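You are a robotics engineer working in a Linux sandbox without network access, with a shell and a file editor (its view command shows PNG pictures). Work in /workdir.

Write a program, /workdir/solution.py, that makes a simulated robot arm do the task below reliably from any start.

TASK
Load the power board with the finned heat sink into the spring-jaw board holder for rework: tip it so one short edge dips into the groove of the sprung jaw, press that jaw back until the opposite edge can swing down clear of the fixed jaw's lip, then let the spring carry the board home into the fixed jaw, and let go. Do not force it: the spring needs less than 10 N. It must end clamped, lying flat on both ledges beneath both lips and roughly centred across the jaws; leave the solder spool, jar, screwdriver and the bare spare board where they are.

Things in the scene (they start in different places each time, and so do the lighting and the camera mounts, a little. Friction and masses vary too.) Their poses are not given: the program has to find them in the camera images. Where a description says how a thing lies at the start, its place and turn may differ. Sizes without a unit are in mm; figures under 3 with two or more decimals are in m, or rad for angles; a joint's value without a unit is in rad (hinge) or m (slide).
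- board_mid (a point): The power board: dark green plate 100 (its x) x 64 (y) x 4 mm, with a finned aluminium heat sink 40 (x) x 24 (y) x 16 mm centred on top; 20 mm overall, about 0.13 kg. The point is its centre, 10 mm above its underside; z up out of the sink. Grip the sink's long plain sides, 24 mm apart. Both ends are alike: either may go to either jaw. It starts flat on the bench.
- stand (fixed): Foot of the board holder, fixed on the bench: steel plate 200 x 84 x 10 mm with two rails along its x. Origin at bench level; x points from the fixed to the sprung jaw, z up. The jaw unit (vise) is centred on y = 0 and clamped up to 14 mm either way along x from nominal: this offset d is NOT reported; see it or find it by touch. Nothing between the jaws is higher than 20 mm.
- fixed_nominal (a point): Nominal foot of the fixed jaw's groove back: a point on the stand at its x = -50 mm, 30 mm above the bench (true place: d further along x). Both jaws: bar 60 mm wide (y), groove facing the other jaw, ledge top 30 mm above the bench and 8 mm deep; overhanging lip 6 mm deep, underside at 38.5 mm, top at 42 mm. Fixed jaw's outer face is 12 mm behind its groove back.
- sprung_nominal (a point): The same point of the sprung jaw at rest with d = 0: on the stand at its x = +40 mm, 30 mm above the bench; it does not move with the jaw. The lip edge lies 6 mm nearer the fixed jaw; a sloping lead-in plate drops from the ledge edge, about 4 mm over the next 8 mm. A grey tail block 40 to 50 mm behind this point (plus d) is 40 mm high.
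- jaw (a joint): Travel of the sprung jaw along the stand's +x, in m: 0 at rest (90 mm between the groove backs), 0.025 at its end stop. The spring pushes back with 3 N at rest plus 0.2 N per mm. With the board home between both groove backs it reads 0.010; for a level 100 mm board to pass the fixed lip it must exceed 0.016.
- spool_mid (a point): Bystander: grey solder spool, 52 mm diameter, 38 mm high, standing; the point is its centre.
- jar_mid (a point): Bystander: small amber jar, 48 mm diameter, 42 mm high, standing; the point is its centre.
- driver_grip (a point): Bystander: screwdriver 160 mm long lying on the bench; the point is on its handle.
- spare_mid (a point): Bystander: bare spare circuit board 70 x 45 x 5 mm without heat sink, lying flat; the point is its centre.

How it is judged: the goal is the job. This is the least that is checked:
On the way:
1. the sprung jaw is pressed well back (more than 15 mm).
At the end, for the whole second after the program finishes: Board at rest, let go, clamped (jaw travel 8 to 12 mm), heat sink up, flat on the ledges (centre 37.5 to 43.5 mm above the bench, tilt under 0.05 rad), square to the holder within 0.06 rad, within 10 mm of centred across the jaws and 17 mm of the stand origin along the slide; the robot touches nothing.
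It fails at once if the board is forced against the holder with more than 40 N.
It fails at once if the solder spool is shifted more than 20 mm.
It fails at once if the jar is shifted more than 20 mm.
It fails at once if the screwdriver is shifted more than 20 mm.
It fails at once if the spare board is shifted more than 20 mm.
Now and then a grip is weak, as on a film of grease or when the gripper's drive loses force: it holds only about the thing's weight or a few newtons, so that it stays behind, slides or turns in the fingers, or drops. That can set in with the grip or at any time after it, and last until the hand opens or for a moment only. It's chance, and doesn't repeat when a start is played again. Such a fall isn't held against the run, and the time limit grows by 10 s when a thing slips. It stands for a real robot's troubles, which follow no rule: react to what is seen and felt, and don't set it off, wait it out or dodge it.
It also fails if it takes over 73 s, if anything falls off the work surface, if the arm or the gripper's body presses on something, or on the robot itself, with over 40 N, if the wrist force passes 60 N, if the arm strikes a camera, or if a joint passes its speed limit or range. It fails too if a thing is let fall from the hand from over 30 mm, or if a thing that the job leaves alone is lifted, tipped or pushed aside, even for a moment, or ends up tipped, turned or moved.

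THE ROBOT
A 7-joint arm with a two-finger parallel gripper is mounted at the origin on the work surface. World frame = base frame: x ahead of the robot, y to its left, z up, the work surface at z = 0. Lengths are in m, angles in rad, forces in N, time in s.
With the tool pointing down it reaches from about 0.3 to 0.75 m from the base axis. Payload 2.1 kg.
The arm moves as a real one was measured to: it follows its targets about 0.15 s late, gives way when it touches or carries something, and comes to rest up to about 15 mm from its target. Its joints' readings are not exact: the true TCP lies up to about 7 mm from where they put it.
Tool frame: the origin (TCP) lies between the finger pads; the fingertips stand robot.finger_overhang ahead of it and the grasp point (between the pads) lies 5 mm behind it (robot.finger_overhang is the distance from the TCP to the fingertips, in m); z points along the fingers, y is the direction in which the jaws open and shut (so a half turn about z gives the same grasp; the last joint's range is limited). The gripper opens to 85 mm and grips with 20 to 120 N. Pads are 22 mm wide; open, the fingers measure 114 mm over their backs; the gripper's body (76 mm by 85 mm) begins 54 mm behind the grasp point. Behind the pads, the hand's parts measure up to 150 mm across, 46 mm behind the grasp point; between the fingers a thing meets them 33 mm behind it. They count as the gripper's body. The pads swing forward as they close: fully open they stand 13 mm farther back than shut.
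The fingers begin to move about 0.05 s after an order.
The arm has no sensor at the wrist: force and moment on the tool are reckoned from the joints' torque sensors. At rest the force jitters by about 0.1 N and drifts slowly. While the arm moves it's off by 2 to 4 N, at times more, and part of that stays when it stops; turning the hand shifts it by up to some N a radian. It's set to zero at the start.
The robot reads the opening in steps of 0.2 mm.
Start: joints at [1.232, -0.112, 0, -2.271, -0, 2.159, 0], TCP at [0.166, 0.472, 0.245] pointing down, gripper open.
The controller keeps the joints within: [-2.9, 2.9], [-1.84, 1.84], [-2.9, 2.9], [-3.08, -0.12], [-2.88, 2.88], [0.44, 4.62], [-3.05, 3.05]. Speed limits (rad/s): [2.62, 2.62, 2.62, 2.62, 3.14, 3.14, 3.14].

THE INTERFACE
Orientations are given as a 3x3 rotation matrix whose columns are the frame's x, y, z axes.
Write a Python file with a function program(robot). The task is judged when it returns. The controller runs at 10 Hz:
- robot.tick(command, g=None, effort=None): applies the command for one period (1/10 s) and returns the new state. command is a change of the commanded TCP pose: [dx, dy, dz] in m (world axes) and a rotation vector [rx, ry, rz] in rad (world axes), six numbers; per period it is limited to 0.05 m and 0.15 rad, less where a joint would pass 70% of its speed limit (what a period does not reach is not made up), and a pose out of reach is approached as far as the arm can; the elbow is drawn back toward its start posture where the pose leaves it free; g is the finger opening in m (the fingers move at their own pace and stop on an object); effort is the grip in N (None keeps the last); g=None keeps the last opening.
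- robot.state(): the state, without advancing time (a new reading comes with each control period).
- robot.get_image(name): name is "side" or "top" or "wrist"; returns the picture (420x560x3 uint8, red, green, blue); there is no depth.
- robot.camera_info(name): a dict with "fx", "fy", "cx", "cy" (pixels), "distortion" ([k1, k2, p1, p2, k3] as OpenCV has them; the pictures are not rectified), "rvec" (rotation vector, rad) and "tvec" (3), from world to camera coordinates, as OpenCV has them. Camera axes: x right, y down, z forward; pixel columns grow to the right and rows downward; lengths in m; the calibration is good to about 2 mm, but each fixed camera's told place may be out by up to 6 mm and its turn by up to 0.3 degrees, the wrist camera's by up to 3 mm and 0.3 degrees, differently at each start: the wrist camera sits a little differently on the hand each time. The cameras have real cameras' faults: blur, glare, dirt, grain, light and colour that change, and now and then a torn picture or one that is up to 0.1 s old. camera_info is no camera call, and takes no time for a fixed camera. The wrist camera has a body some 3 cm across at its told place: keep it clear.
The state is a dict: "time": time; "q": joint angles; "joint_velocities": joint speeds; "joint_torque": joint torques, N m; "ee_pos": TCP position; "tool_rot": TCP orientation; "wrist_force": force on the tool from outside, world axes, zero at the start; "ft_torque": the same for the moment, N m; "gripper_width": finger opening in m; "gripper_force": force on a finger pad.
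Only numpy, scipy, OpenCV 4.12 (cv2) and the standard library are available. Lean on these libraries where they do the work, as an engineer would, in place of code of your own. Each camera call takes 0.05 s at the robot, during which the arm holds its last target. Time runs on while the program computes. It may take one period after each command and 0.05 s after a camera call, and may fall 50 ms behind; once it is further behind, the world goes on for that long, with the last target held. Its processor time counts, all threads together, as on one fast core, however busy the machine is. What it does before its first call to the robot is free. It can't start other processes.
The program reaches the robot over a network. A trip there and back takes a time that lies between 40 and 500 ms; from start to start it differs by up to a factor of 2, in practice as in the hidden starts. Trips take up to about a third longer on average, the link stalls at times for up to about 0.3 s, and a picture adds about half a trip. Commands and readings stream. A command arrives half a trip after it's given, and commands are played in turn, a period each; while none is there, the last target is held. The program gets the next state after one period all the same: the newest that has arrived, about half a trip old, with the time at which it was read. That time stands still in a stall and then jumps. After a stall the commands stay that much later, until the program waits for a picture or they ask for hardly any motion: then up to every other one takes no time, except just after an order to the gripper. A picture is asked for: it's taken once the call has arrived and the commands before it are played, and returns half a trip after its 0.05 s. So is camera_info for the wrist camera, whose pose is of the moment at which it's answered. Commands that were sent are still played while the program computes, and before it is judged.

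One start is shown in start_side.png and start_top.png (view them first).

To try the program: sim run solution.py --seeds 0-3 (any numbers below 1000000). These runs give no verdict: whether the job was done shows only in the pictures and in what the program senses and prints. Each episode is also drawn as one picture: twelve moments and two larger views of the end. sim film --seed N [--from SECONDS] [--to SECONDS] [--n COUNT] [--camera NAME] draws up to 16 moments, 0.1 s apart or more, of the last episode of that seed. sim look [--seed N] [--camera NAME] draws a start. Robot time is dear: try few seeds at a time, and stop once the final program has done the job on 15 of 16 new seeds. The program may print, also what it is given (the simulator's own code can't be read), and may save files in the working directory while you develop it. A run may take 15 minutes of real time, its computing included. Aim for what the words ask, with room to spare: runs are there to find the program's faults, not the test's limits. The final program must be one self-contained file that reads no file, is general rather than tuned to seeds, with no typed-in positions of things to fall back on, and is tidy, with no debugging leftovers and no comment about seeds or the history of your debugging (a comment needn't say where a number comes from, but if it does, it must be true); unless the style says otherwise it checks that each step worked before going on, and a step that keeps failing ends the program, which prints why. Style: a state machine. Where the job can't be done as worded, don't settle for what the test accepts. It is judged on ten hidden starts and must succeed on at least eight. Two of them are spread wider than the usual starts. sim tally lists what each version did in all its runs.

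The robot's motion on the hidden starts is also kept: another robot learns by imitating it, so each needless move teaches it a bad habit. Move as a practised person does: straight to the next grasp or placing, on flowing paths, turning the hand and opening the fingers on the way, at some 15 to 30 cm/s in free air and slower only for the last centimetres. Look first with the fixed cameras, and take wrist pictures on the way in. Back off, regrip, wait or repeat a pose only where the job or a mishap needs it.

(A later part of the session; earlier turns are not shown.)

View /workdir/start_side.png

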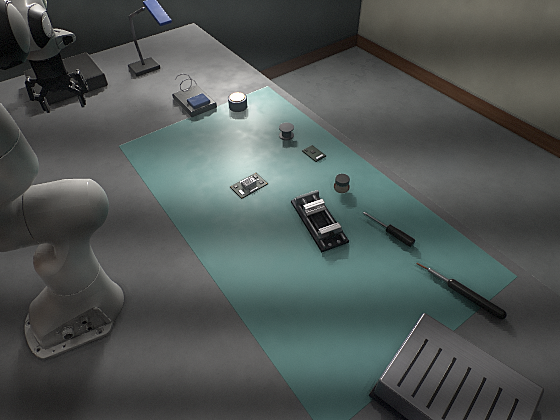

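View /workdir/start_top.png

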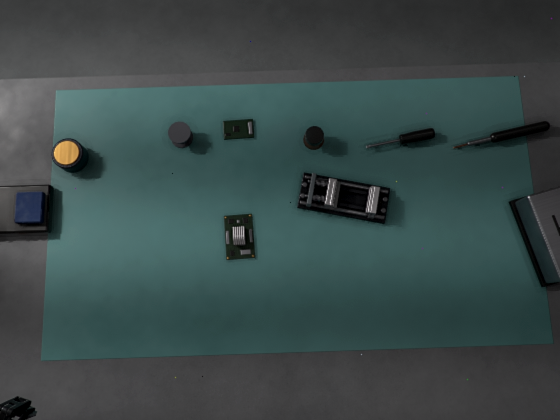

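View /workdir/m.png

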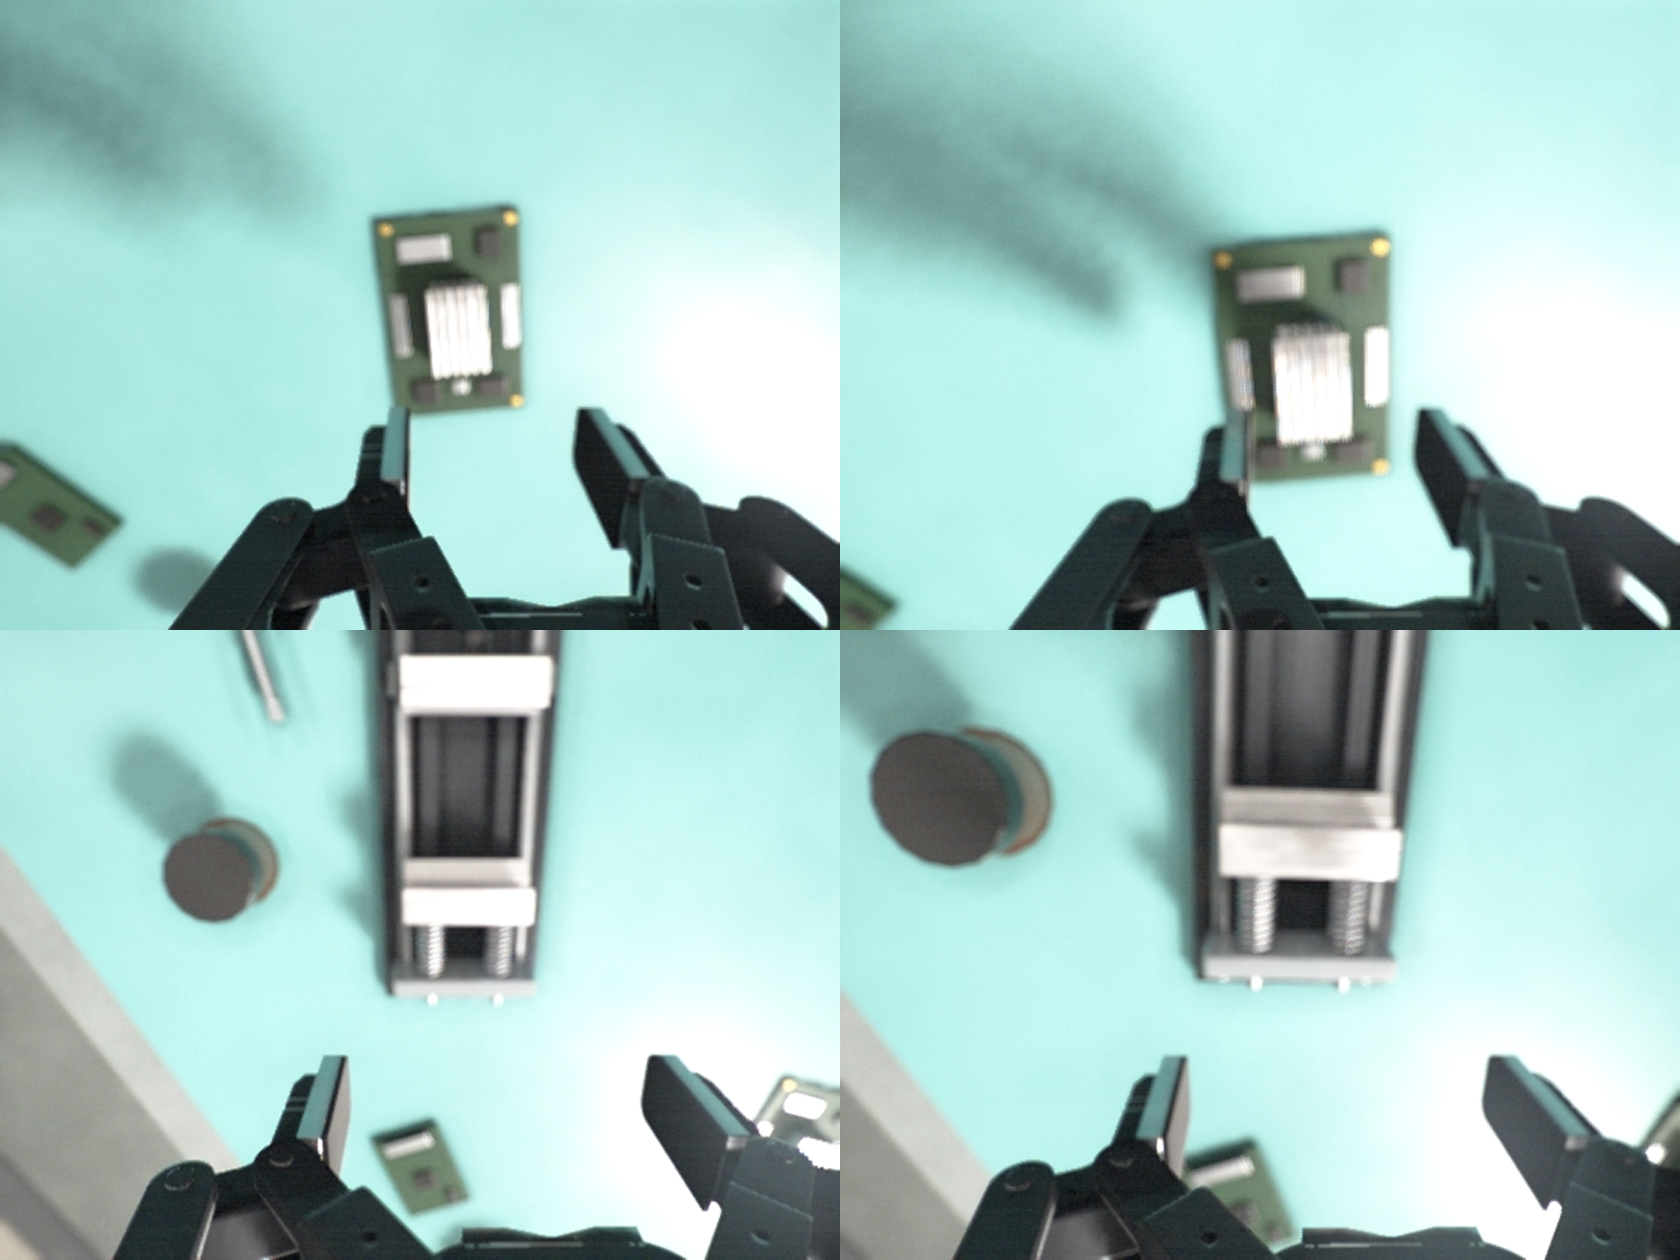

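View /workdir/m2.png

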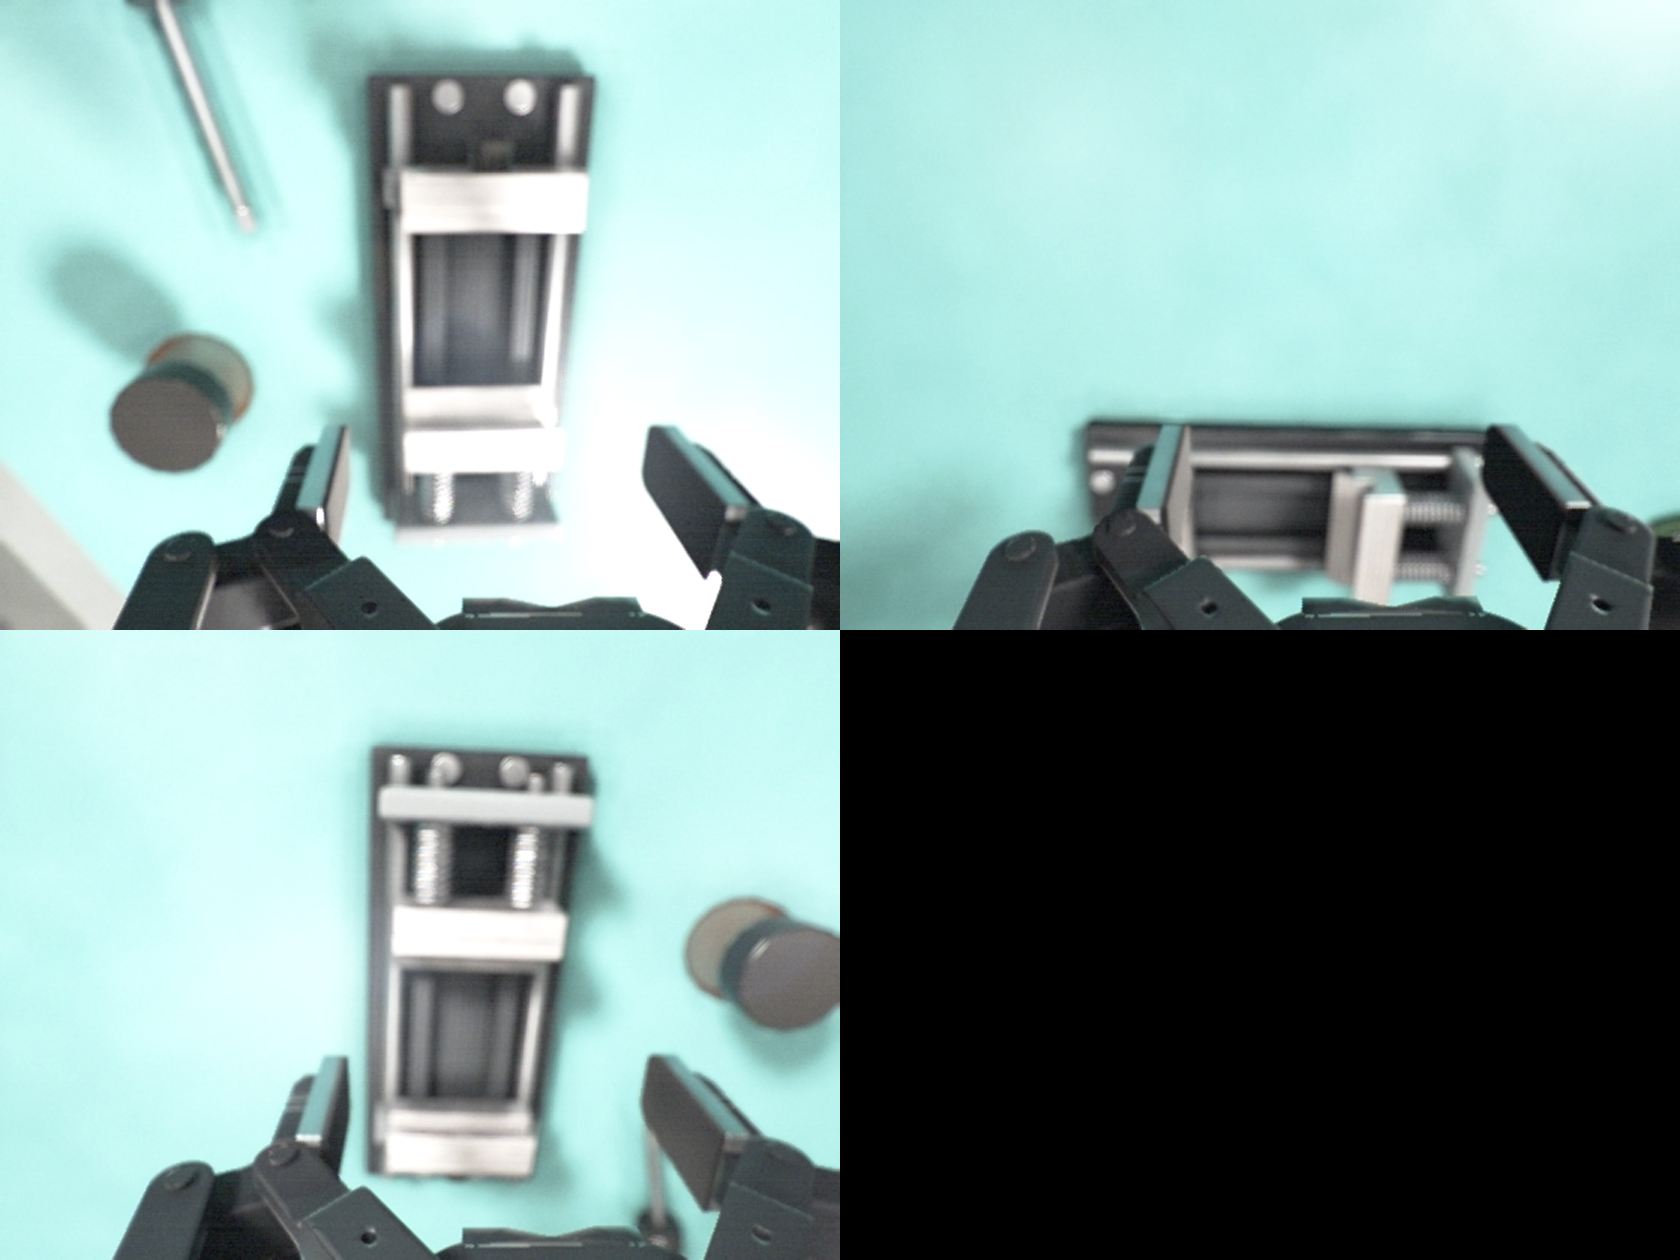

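```bash
cd /workdir; cat > r.py <<'E'
import pickle,cv2,numpy as np
L,P,b,by,st,sy=pickle.load(open('d/e1.pkl','rb'))
def rect(k,o,yaw,z,W,H,sc):
    im,c,s=P[k]
    xs,ys=np.meshgrid(np.arange(-W*sc,W*sc)/sc/1e3,-np.arange(-H*sc,H*sc)/sc/1e3)
    X=np.stack([o[0]+xs*np.cos(yaw)-ys*np.sin(yaw),o[1]+xs*np.sin(yaw)+ys*np.cos(yaw),xs*0+z],-1)
    uv=cv2.projectPoints(X.reshape(-1,3),c['rvec'],c['tvec'],np.array([[c['fx'],0,c['cx']],[0,c['fy'],c['cy']],[0,0,1]]),c['distortion'])[0].reshape(*xs.shape,2).astype('f4')
    r=cv2.remap(im[:,:,::-1].copy(),uv[...,0],uv[...,1],cv2.INTER_CUBIC)
    for x in range(-W,W,10):
        for y in range(-H,H,10): cv2.circle(r,((x+W)*sc,(y+H)*sc),1+2*(x==0 and y==0),(0,0,255),-1)
    return r
cv2.imwrite('m.png',np.hstack([rect(0,b,by,.004,70,50,6),rect(1,b,by,.004,70,50,6)]))
cv2.imwrite('m2.png',np.vstack([np.hstack([rect(k,st,sy,z,130,60,3) for z in (.01,.042)]) for k in (2,3,4,6)]))
E
python3 r.py
```

View /workdir/m.png

View /workdir/m2.png

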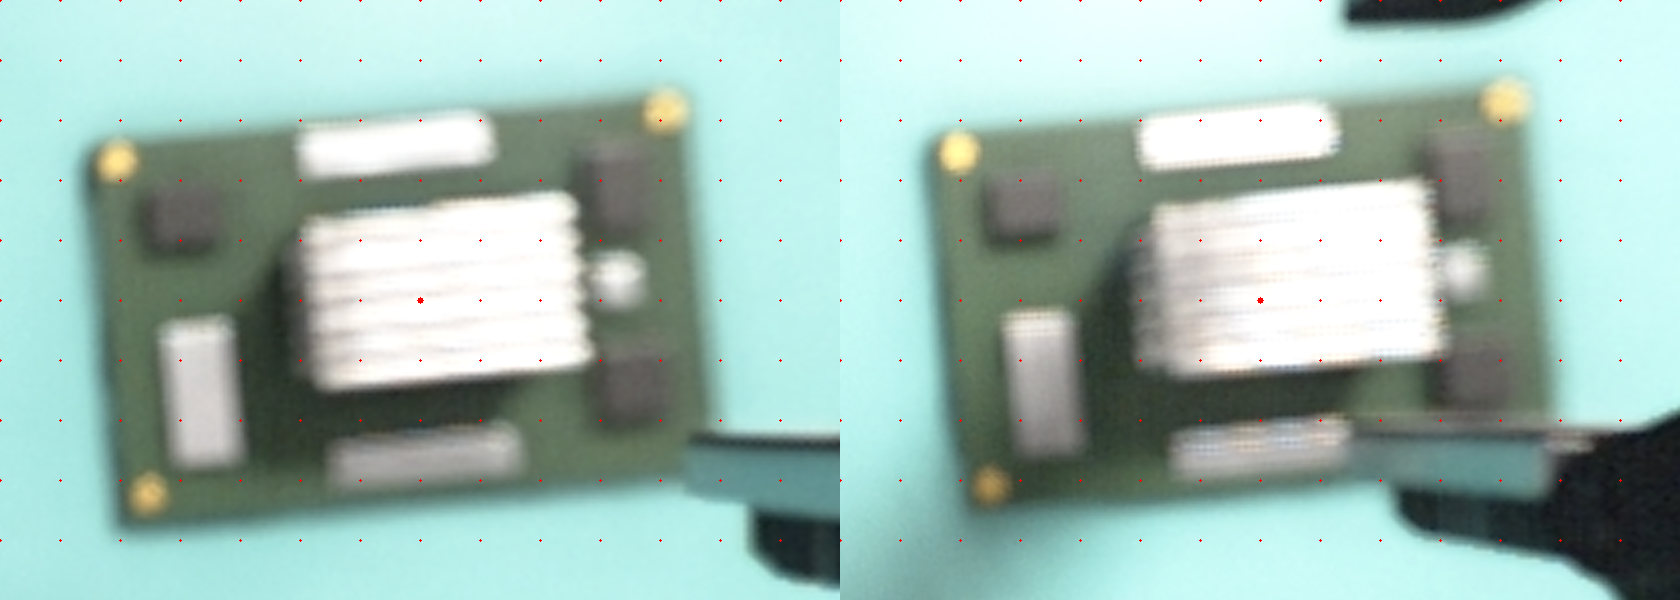

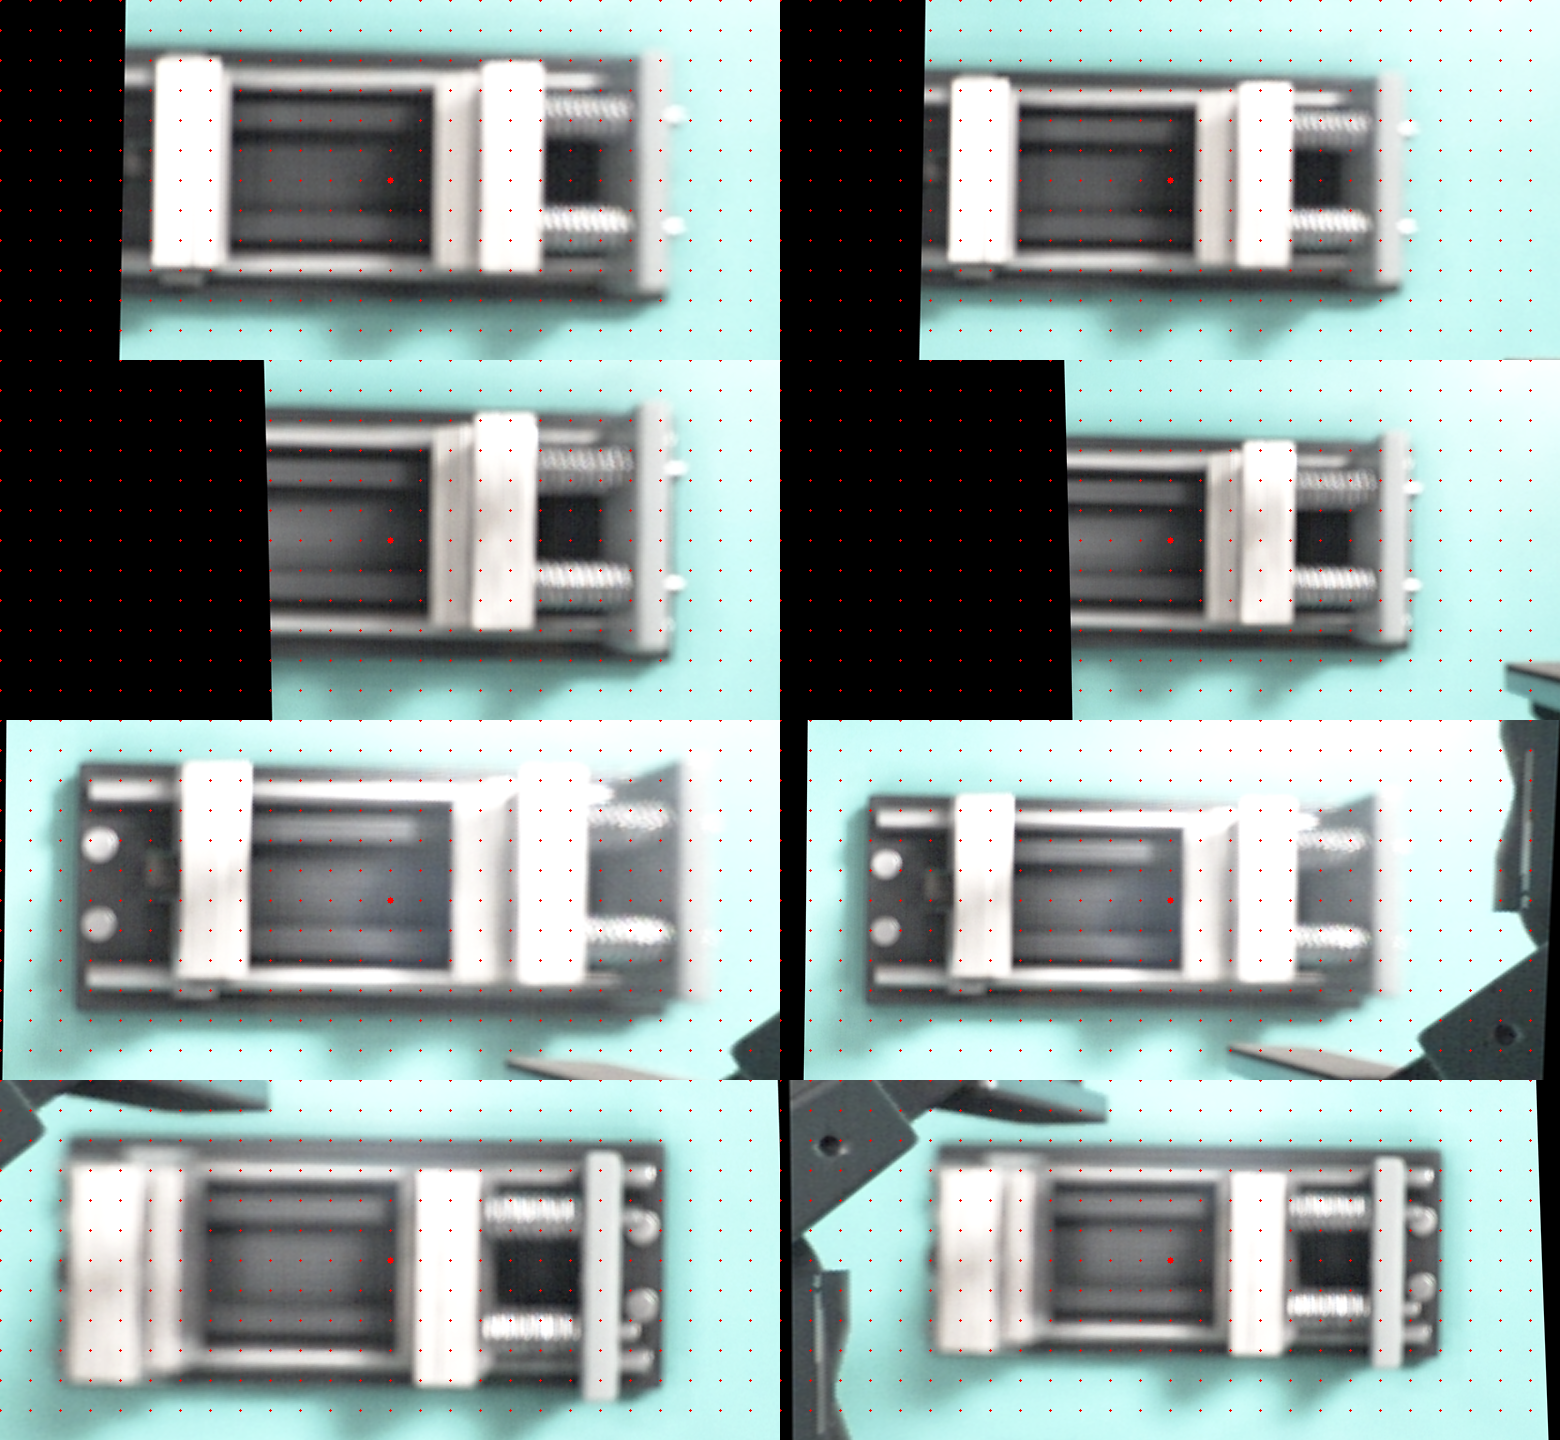

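```bash
cd /workdir; cat > p2.py <<'E'
import numpy as np, pickle, cv2
from scipy.spatial.transform import Rotation as Ro
def down(y): return np.array([[np.cos(y),np.sin(y),0],[np.sin(y),-np.cos(y),0],[0,0,-1.]])
def Rz(y): return Ro.from_rotvec([0,0,y]).as_matrix()
def program(robot):
    s=robot.state(); L=[];P=[]
    by=0.75756+.093; b=np.array([0.55820595,0.22687232,0])+Rz(.75756)@[-.0022,.001,0]
    sy=1.1512-.01; st=np.array([ 0.66883219,-0.06504369,0])+Rz(sy)@[.029,.0045,0]
    S={'p':s['ee_pos'].copy(),'R':s['tool_rot'].copy(),'b':np.zeros(6),'s':s}
    H=[(S['p'],S['R'])]*8
    def go(p,Rt,T,g=None,hold=0,k=0,eff=None,tag='',ff=np.zeros(3),mask=np.ones(6)):
        p0=S['p'].copy();R0=S['R'];rv=Ro.from_matrix(Rt@R0.T).as_rotvec();n=int(T*10);a0=0
        for i in range(1,n+1+hold):
            u=min(1,i/n);a=u*u*(3-2*u)
            s=S['s'];pr,Rr=H[-5]
            e=np.r_[pr-s['ee_pos'],Ro.from_matrix(Rr@s['tool_rot'].T).as_rotvec()]
            db=k*e*mask*(1 if (T<0 or np.linalg.norm(H[-3][0]-H[-7][0])<.02) else 0)+np.r_[ff*(a-a0),0,0,0]
            S['b']+=db
            s=robot.tick(np.r_[(p-p0)*(a-a0),rv*(a-a0)]+db,g,eff);a0=a;S['s']=s
            H.append((p0+(p-p0)*a,Ro.from_rotvec(rv*a).as_matrix()@R0))
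            L.append((*H[-1],s,S['b'].copy(),tag))
        S['p']=np.array(p);S['R']=Rt
    def pic():
        im=robot.get_image('wrist');s=robot.state();P.append((im,robot.camera_info('wrist'),s));H.extend([H[-1]]*6);S['s']=robot.state()
    Z=np.array([0,0,1.])
    go(b+.07*Z,down(by),2.2,.045,5,.15,tag='app');pic()
    go(b+.021*Z,down(by),.7,None,10,.15,tag='down');pic()
    go(S['p'],S['R'],.1,0,7,0,80,tag='close');pic()
    Rs=Rz(sy)
    def pose(x,z,th):
        Rb=Rs@Ro.from_rotvec([0,th,0]).as_matrix()
        return st+Rs@np.array([x,0,z])+Rb@np.array([-.05,0,.021]), Rb@np.diag([1,-1,-1.])
    go(b+.09*Z,down(by),.6,tag='lift')
    go(*pose(.04,.055,.26),1.8,None,6,.15,tag='carry');pic()
    go(*pose(-.014,.055,.26),.8,None,6,.15,tag='over');pic()
    go(*pose(-.012,.031,.26),.6,None,6,.15,tag='dip');pic()
    ex=Rs[:,0]
    go(*pose(-.002,.028,.26),.6,None,4,0,tag='in')
    go(*pose(.028,.028,.22),1.5,None,8,0,tag='press');pic()
    go(*pose(.028,.028,.06),1.0,None,8,0,tag='swing');pic()
    go(*pose(.010,.027,.0),1.2,None,8,0,tag='home');pic()
    go(S['p'],S['R'],.1,.045,7,0,tag='open');pic()
    go(S['p']+.06*Z,S['R'],.6,None,4,0,tag='up');pic()
    pickle.dump((L,P,b,by,st,sy),open('d/e2.pkl','wb'))
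E
sim run p2.py --seeds 0; cat > v2.py <<'E'
import pickle,cv2,numpy as np
from scipy.spatial.transform import Rotation as Ro
np.set_printoptions(precision=1,suppress=True,linewidth=200)
L,P,b,by,st,sy=pickle.load(open('d/e2.pkl','rb'))
im=[p[0][:,:,::-1] for p in P];im.append(im[0]*0)
cv2.imwrite('m.png',np.vstack([np.hstack(im[3*k:3*k+3]) for k in range(4)]))
Rs=Ro.from_rotvec([0,0,sy]).as_matrix()
for p,R,s,bi,tag in L[20::2]:
    f=lambda p,R:(Rs.T@(p+R@[.05,0,.021]-st)*1e3)
    r=lambda R:Ro.from_matrix(Rs.T@R@np.diag([1,-1,-1])).as_rotvec()*1e3
    if tag in('app','down','close','lift'): print(tag,round(s['time'],1),(s['ee_pos']-p)*1e3,Ro.from_matrix(s['tool_rot']@R.T).as_rotvec()*1e3,bi*1e3,s['wrist_force'],round(s['gripper_width']*1e3,1),round(s['gripper_force'],1))
    else: print(tag,round(s['time'],1),f(p,R),f(s['ee_pos'],s['tool_rot']),round(r(R)[1]),r(s['tool_rot']),Rs.T@s['wrist_force'],Rs.T@s['ft_torque']*10,round(s['gripper_width']*1e3,1),round(s['gripper_force'],1))
E
python3 v2.py
```

View /workdir/m.png

```text
seed 0: ran (28.67 s)
  peaks (forces smoothed over 0.04 s; joint_speed as a share of its limit): {'wrist_N': 13.11, 'joint_speed': 0.2}
seed 0 drawn, picture: /workdir/pics/film_4_0.png
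1 run
app 2.0 [-56.7  22.9  25.7] [-14.6  -1.5  43.6] [-0. -0.  0. -0.  0. -0.] [ 2.   0.1 -0.2] 45.1 0.0
app 2.2 [-26.2   4.2  11.6] [-18.8  -2.1  13.9] [-0. -0.  0. -0.  0. -0.] [ 1.5 -0.3 -0.9] 45.1 0.0
app 2.4 [-7.  -4.8  1.9] [-19.2  -3.5  -4.3] [-0. -0.  0. -0.  0. -0.] [ 0.8 -1.1 -1.4] 45.1 0.0
app 2.6 [-2.7 -3.6 -0.7] [-14.1  -2.6  -7. ] [0.5 0.8 0.  2.6 0.5 1.1] [ 2.7 -1.1 -0.3] 45.1 0.0
down 3.5 [-2.6  0.3  8.9] [ 1.1  2.1 -7.8] [ 1.3  0.7  0.3  2.3 -0.1  3.5] [ 2.7 -1.1 -0.5] 45.1 0.0
down 3.6 [-2.6  0.4 28.8] [ 1.3  2.2 -7.8] [ 2.   0.6  0.6  2.  -0.7  5.9] [ 2.7 -1.1 -0.7] 45.1 0.0
down 3.9 [-4.6  0.3 40.5] [ 2.7 10.3 -8.6] [ 2.9  0.4  0.5  1.4 -1.7  8.2] [ 1.3 -1.6  1.5] 45.1 0.0
down 4.1 [-5.8 -0.9 23.2] [ 0.6 13.9 -9.7] [ 2.9  0.4  0.5  1.4 -1.7  8.2] [1.7 0.5 0.6] 45.1 0.0
down 4.2 [-5.4 -1.2  3.7] [-1.5 12.3 -8.1] [ 2.9  0.4  0.5  1.4 -1.7  8.2] [ 3.4 -1.1  0.1] 45.1 0.0
down 4.5 [-2.7 -0.4 -0.8] [-0.6  9.7 -4. ] [ 4.3  0.8  0.5  1.8 -5.2 10.4] [ 1.7 -1.3 -0.1] 45.1 0.0
down 4.7 [-1.2  0.   0.1] [1.  7.7 0.2] [ 4.9  0.8  0.6  1.8 -7.8 11.2] [ 0.6 -1.1 -0.2] 45.1 0.0
down 4.9 [-0.8  0.   0.1] [1.2 7.5 5.2] [  5.3   0.8   0.6   1.5 -10.2  10.8] [ 0.7 -1.3 -0.8] 45.1 0.0
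close 5.7 [0.8 0.2 0.3] [ 2.3  2.7 16.4] [  5.4   0.8   0.6   1.4 -11.3  10. ] [ 0.9 -1.2 -0.6] 45.1 0.0
close 5.9 [0.8 0.2 0.3] [ 2.2  2.8 16.4] [  5.4   0.8   0.6   1.4 -11.3  10. ] [ 0.8 -1.  -0.9] 45.1 0.0
close 6.1 [1.6 0.5 1.1] [ 2.7  0.6 18.2] [  5.4   0.8   0.6   1.4 -11.3  10. ] [ 1.7 -0.9 -1.1] 21.8 82.1
close 6.3 [1.4 0.5 0.7] [ 2.9  1.5 21.1] [  5.4   0.8   0.6   1.4 -11.3  10. ] [ 1.4 -0.9  1.1] 21.8 82.8
lift 7.2 [ 1.7  0.5 -4.4] [ 3.1  1.7 25.1] [  5.4   0.8   0.6   1.4 -11.3  10. ] [ 0.2 -0.3  2.1] 21.8 82.8
lift 7.4 [  1.7   0.5 -33.8] [ 3.1  1.7 25.1] [  5.4   0.8   0.6   1.4 -11.3  10. ] [ 0.3 -0.2  1.8] 21.8 82.8
lift 7.6 [  2.7   0.8 -62.3] [ 3.4 -0.6 25.7] [  5.4   0.8   0.6   1.4 -11.3  10. ] [ 1.6  0.3 -4.1] 21.8 82.3
carry 7.8 [234.8 203.3  68.9] [246.5 197.1  23.8] 2 [ -16.4  -26.2 -264.4] [-0.  -1.1 -3.4] [-2.   0.9 -0.2] 21.8 82.3
carry 8.0 [222.2 189.9  67.9] [248.6 196.1  60.9] 19 [ -17.3  -32.8 -264.5] [ 1.  -1.6 -1.3] [-2.7 -1.1 -0.8] 21.8 82.3
carry 8.2 [200.  166.5  66.2] [244.8 195.9  71.4] 49 [ -13.8  -26.3 -265. ] [ 0.8 -0.3 -0.7] [-0.1 -0.8 -0.2] 21.8 82.3
carry 8.4 [171.3 136.3  64.1] [229.2 185.3  67.5] 88 [ -17.1   -9.  -272.5] [ 1.2 -1.4 -1.8] [-2.2 -1.6 -0.8] 21.8 82.3
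carry 8.6 [139.2 102.7  61.8] [204.4 163.4  67.5] 130 [ -19.    14.2 -252.7] [ 0.2  0.1 -2.6] [-0.1 -0.5 -0.1] 21.8 82.3
carry 8.8 [106.9  69.   59.5] [175.  132.8  67. ] 173 [ -20.6   48.6 -214.7] [ 1.1 -0.7 -2.8] [-1.7 -2.5 -0.6] 21.8 82.3
carry 9.0 [77.6 38.8 57.5] [143.   99.7  64.1] 211 [ -21.8   89.4 -168.4] [-0.4 -0.3 -3.2] [-1.2 -0.6  0.2] 21.8 82.3
carry 9.2 [54.8 15.2 56. ] [112.3  67.9  61.6] 241 [ -22.5  129.  -122.4] [ 0.1  0.6 -3.2] [ 0.6 -2.8 -0.2] 21.8 82.3
carry 9.4 [41.8  1.8 55.1] [82.2 36.8 59. ] 258 [-22.3 168.3 -75.5] [-0.5  1.2 -3. ] [ 1.8 -2.1  0.1] 21.8 82.3
carry 9.6 [40. -0. 55.] [60.3 13.4 56.5] 260 [-21.2 198.6 -38.8] [ 1.2 -0.1 -3.1] [-0.4 -5.5 -0.6] 21.8 82.3
carry 9.8 [40. -0. 55.] [48.7 -0.2 54.4] 260 [-19.3 216.7 -16.1] [ 0.8 -0.7 -2.3] [-0.8 -5.1 -0.4] 21.8 82.3
carry 10.0 [40. -0. 55.] [46.9 -3.9 53.3] 260 [-17.8 224.   -7.7] [-1.3  1.3 -3.4] [ 2.  -1.7  0.3] 21.8 82.3
over 10.9 [37.7 -0.  55. ] [44.  -2.9 54.3] 260 [-12.  237.   -3.6] [ 0.8  0.7 -3. ] [ 0.6 -5.4 -0.5] 21.8 82.3
over 11.1 [22.9 -0.  55. ] [44.  -2.9 54.3] 260 [-12.1 237.   -3.6] [ 0.5  0.5 -3.2] [ 0.4 -5.1 -0.4] 21.8 82.3
over 11.3 [ 3.1 -0.  55. ] [42.4 -2.5 54. ] 260 [-10.2 241.6  -2.2] [-0.1  1.3 -4.8] [ 0.3 -4.3 -0. ] 21.8 82.3
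over 11.5 [-11.7  -0.   55. ] [28.9 -5.8 53.4] 260 [ -5.6 252.6  -2.3] [ 2.1  0.8 -2.5] [ 0.8 -7.6 -1. ] 21.8 82.3
over 11.7 [-14.  -0.  55.] [ 6.1 -8.7 49.8] 260 [  5.9 265.7  -4.4] [ 0.7 -0.8 -3.9] [-2.4 -6.4 -0.3] 21.8 82.3
over 11.9 [-14.  -0.  55.] [-9.9 -7.1 49.7] 260 [ 16.2 273.7  -5.2] [ 0.9 -0.7 -3.5] [-2.7 -7.2 -0.6] 21.8 82.3
over 12.1 [-14.  -0.  55.] [-13.3  -5.   51.8] 260 [ 18.7 274.2  -5.1] [ 0.2 -0.7 -4. ] [-2.7 -5.8  0. ] 21.8 82.3
dip 13.0 [-13.9   0.   53.2] [-16.1   0.7  53.9] 260 [ 23.2 277.   -2.9] [ 0.6 -1.7 -3.7] [-4.3 -6.   0.3] 21.8 82.3
dip 13.2 [-13.   0.  43.] [-16.1   0.6  53.9] 260 [ 23.1 277.   -2.8] [ 0.5 -1.5 -3.6] [-4.1 -6.1  0.2] 21.8 82.3
dip 13.4 [-12.1  -0.   32.8] [-15.7   0.6  52.7] 260 [ 20.3 275.   -1.5] [ 0.4  1.2 -2.8] [ 0.9 -5.5 -0.6] 21.8 82.3
dip 13.6 [-12.   0.  31.] [-14.8   3.2  45.5] 260 [ 15.3 269.3   4.6] [-0.9 -0.6 -3.6] [-2.4 -3.2  0.8] 21.8 82.3
dip 13.8 [-12.   0.  31.] [-13.8   5.5  37.2] 260 [  9.5 263.5  11.1] [-0.1  0.6 -2.3] [ 0.  -4.5 -0.1] 21.8 82.3
dip 14.0 [-12.   0.  31.] [-13.    4.7  33.9] 260 [  2.7 259.8  14.2] [ 0.2  1.3 -3.2] [ 1.3 -5.  -0.5] 21.8 82.3
in 14.9 [-11.3  -0.   30.8] [-11.9   3.2  33. ] 260 [ -2.9 256.9  15.6] [-1.3  0.6 -3.5] [-0.1 -2.8  0.4] 21.8 82.3
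in 15.1 [-7.   0.  29.5] [-11.9   3.2  33. ] 260 [ -2.9 256.9  15.6] [-0.9  0.5 -3.4] [ 0.3 -2.7  0.4] 21.8 82.3
in 15.3 [-2.7  0.  28.2] [-11.6   3.3  33. ] 260 [ -2.9 256.6  16. ] [-1.7 -0.2 -3.4] [-0.9 -1.8  0.7] 21.8 82.3
in 15.5 [-2. -0. 28.] [-7.7  4.9 31.8] 260 [ -2.  253.4  21.1] [-1.6  0.7 -3.2] [ 0.8 -1.9  0.4] 21.8 82.3
in 15.7 [-2. -0. 28.] [-3.8  6.4 30.5] 260 [ -1.4 250.1  26.4] [ 0.9 -0.8 -2. ] [-2.3 -5.6 -0.1] 21.8 82.5
press 15.9 [-1.6 -0.  28. ] [-3.3  6.4 30.6] 259 [ -1.6 249.6  26.9] [ 0.6 -0.5 -3.3] [-1.6 -5.6 -0.1] 21.8 82.4
press 16.1 [ 1.1 -0.  28. ] [-3.3  6.4 30.6] 256 [ -1.6 249.6  26.9] [ 1.  -0.5 -3. ] [-1.6 -5.8 -0.2] 21.8 82.4
press 16.3 [ 5.8 -0.  28. ] [-3.2  6.4 30.6] 250 [ -1.7 249.4  27.1] [ 0.2 -0.3 -3.4] [-1.2 -4.9 -0.2] 21.8 82.4
press 16.5 [11.5  0.  28. ] [-0.9  6.8 30.7] 242 [ -2.3 247.2  29.2] [ 0.3 -0.6 -4.1] [-2.3 -5.2  0. ] 21.8 82.4
press 16.7 [17.4  0.  28. ] [ 1.   6.8 30.6] 234 [ -3.1 245.6  29. ] [-2.4  1.6 -2.9] [ 1.7  3.1 -0.9] 21.8 82.4
press 16.9 [22.7 -0.  28. ] [ 1.7  6.8 30.7] 227 [ -3.5 245.   28.7] [-4.2  0.2 -2.5] [ 0.6  6.6 -0.6] 21.8 82.3
press 17.1 [26.5 -0.  28. ] [ 6.2  6.7 30.7] 222 [ -5.1 241.3  29.5] [-4.5  1.  -1.4] [ 2.7  9.1 -1. ] 21.8 82.4
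press 17.3 [28.  0. 28.] [10.   6.6 30.7] 220 [ -6.5 238.2  30.5] [-6.2  1.4 -2.1] [ 3.4 11.8 -1.1] 21.8 82.4
press 17.5 [28.  0. 28.] [12.8  6.6 30.7] 220 [ -7.6 235.9  31.3] [-9.2  1.6 -2.4] [ 3.8 17.7 -0. ] 21.8 82.4
press 17.7 [28.  0. 28.] [14.1  6.4 30.7] 220 [ -8.3 234.7  31.5] [-8.   3.  -3.3] [ 5.7 16.  -1.1] 21.8 82.5
press 17.9 [28.  0. 28.] [14.2  6.2 30.7] 220 [ -8.5 234.7  31.5] [-7.4  3.7 -2.8] [ 7.  15.  -1.4] 21.8 82.5
press 18.1 [28.  0. 28.] [14.2  6.2 30.7] 220 [ -8.5 234.7  31.5] [-7.5  3.3 -2.8] [ 6.9 14.9 -1.4] 21.8 82.5
swing 19.1 [28.1 -0.  28. ] [14.2  6.2 30.7] 203 [ -8.5 234.7  31.5] [-7.5  3.1 -2.8] [ 6.5 15.1 -1.4] 21.8 82.5
swing 19.2 [28.1 -0.  27.9] [14.2  6.2 30.7] 164 [ -8.5 234.6  31.5] [-7.4  3.3 -2.8] [ 6.6 15.1 -1.4] 21.8 82.5
swing 19.4 [28.1  0.  27.9] [14.   6.1 30.7] 116 [ -7.7 233.2  29.3] [-6.   2.4 -2.3] [ 4.1 12.6 -1.2] 21.8 82.5
swing 19.6 [28.1  0.  28. ] [13.5  2.8 30.5] 77 [ -7.3 209.6   8.5] [-4.3  3.2  2.3] [ 8.3 10.5 -1.9] 21.8 82.6
swing 19.8 [28.  0. 28.] [13.6 -0.9 29.8] 60 [ -5.3 166.9   1.9] [-4.9  3.9  4.8] [11.2 12.  -0.9] 21.8 83.2
swing 20.1 [28.  0. 28.] [14.2 -2.1 30.9] 60 [ -3.7 124.6   1.4] [-3.4  3.7  7.1] [11.1 13.9 -1.5] 21.8 83.4
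swing 20.2 [28.  0. 28.] [14.5 -2.1 31.7] 60 [ -6.  108.9   1.2] [-3.7  2.7  6.3] [ 8.2 17.5 -1.3] 21.8 83.4
swing 20.4 [28.  0. 28.] [14.6 -2.1 31.8] 60 [ -6.9 107.9   1.2] [-4.5  2.1  6.5] [ 7.4 19.7 -1. ] 21.8 83.4
swing 20.6 [28.  0. 28.] [14.6 -2.1 31.8] 60 [ -6.9 107.9   1.2] [-4.4  2.1  6.5] [ 7.3 19.7 -1.1] 21.8 83.4
home 21.5 [26.7  0.  27.9] [14.6 -2.1 31.8] 56 [ -6.9 107.9   1.2] [-4.3  2.3  6.6] [ 7.6 19.4 -1. ] 21.8 83.4
home 21.7 [23.4 -0.  27.7] [14.5 -2.1 31.8] 44 [ -6.9 107.9   1.2] [-4.1  2.3  6.4] [ 7.7 18.8 -1.1] 21.8 83.4
home 21.9 [19.   0.  27.5] [14.5 -2.2 32. ] 30 [ -7.1 103.7   1. ] [-3.1  2.6  8.5] [ 9.1 16.8 -1.3] 21.8 83.6
home 22.1 [14.7  0.  27.3] [14.2 -2.6 33.4] 16 [-8.2 88.5  0.8] [-1.3  2.6  8.1] [ 8.4 12.4 -1.1] 21.8 83.7
home 22.3 [11.3  0.  27.1] [11.8 -4.1 35.4] 4 [-11.9  69.3   1.3] [0.4 0.8 8.6] [ 5.7  8.6 -0.9] 21.8 83.7
home 22.5 [10.  0. 27.] [ 9.6 -4.4 36.3] 0 [-12.3  51.6   2.6] [ 2.3  0.6 11.3] [ 7.4  7.2 -1. ] 21.8 84.1
home 22.7 [10.  0. 27.] [ 8.2 -4.4 37. ] 0 [-13.2  37.9   1.8] [ 2.5  0.7 10.5] [ 5.4  5.7 -1. ] 21.8 84.2
home 22.9 [10.  0. 27.] [ 7.8 -4.4 37.4] 0 [-14.5  30.2   2.1] [ 4.1  1.1 11.8] [ 7.   4.  -1.6] 21.8 84.2
home 23.1 [10.  0. 27.] [ 7.8 -4.4 37.4] 0 [-14.8  30.    2.1] [ 3.4  0.5 12.2] [ 6.6  5.4 -1.4] 21.8 84.2
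home 23.3 [10.  0. 27.] [ 7.8 -4.4 37.4] 0 [-14.8  30.    2.1] [ 3.5  0.8 12.1] [ 6.7  5.3 -1.4] 21.8 84.2
open 24.2 [10.  0. 27.] [ 7.8 -4.4 37.4] 0 [-14.8  30.    2.1] [ 3.5  0.6 12.2] [ 6.4  5.6 -1.5] 21.8 84.2
open 24.4 [10.  0. 27.] [ 6.7 -2.2 33.2] 0 [-12.8  26.1   0.9] [-0.   0.2  1. ] [ 1.  -0.1 -0.1] 35.0 0.0
open 24.6 [10.  0. 27.] [ 6.  -3.1 31.2] 0 [-18.5  20.5   0.5] [1.5 0.7 2.8] [ 1.9 -1.8 -0.5] 45.1 1.4
open 24.8 [10.  0. 27.] [ 6.  -3.1 31.1] 0 [-18.5  20.5   0.6] [1.4 1.4 2.8] [ 2.6 -1.3 -0.3] 45.1 1.4
up 25.7 [10.   0.  42.6] [ 6.  -3.1 31.1] 0 [-18.5  20.5   0.6] [1.  1.5 2.7] [ 2.6 -1.1 -0.3] 45.1 1.4
up 25.9 [10.   0.  71.4] [ 6.1 -3.1 31.2] 0 [-18.7  20.4   0.6] [1.  1.6 2.9] [ 3.  -1.  -0.3] 45.1 1.4
up 26.1 [10.  0. 87.] [ 7.7 -5.3 37.3] 0 [-26.9  16.8   1.1] [-0.3  0.2 -2.2] [0.7 0.8 0. ] 45.1 0.0
up 26.3 [10.  0. 87.] [ 10.4 -12.4  66.3] 0 [-52.2   7.6   0.6] [-0.7 -0.5 -0.7] [-0.1  1.4  0.1] 45.1 0.0
up 26.5 [10.  0. 87.] [  9.9 -11.2  89.7] 0 [-51.5   7.5  -0.8] [0.1 0.7 0.9] [1.8 0.  0.1] 45.1 0.0
```

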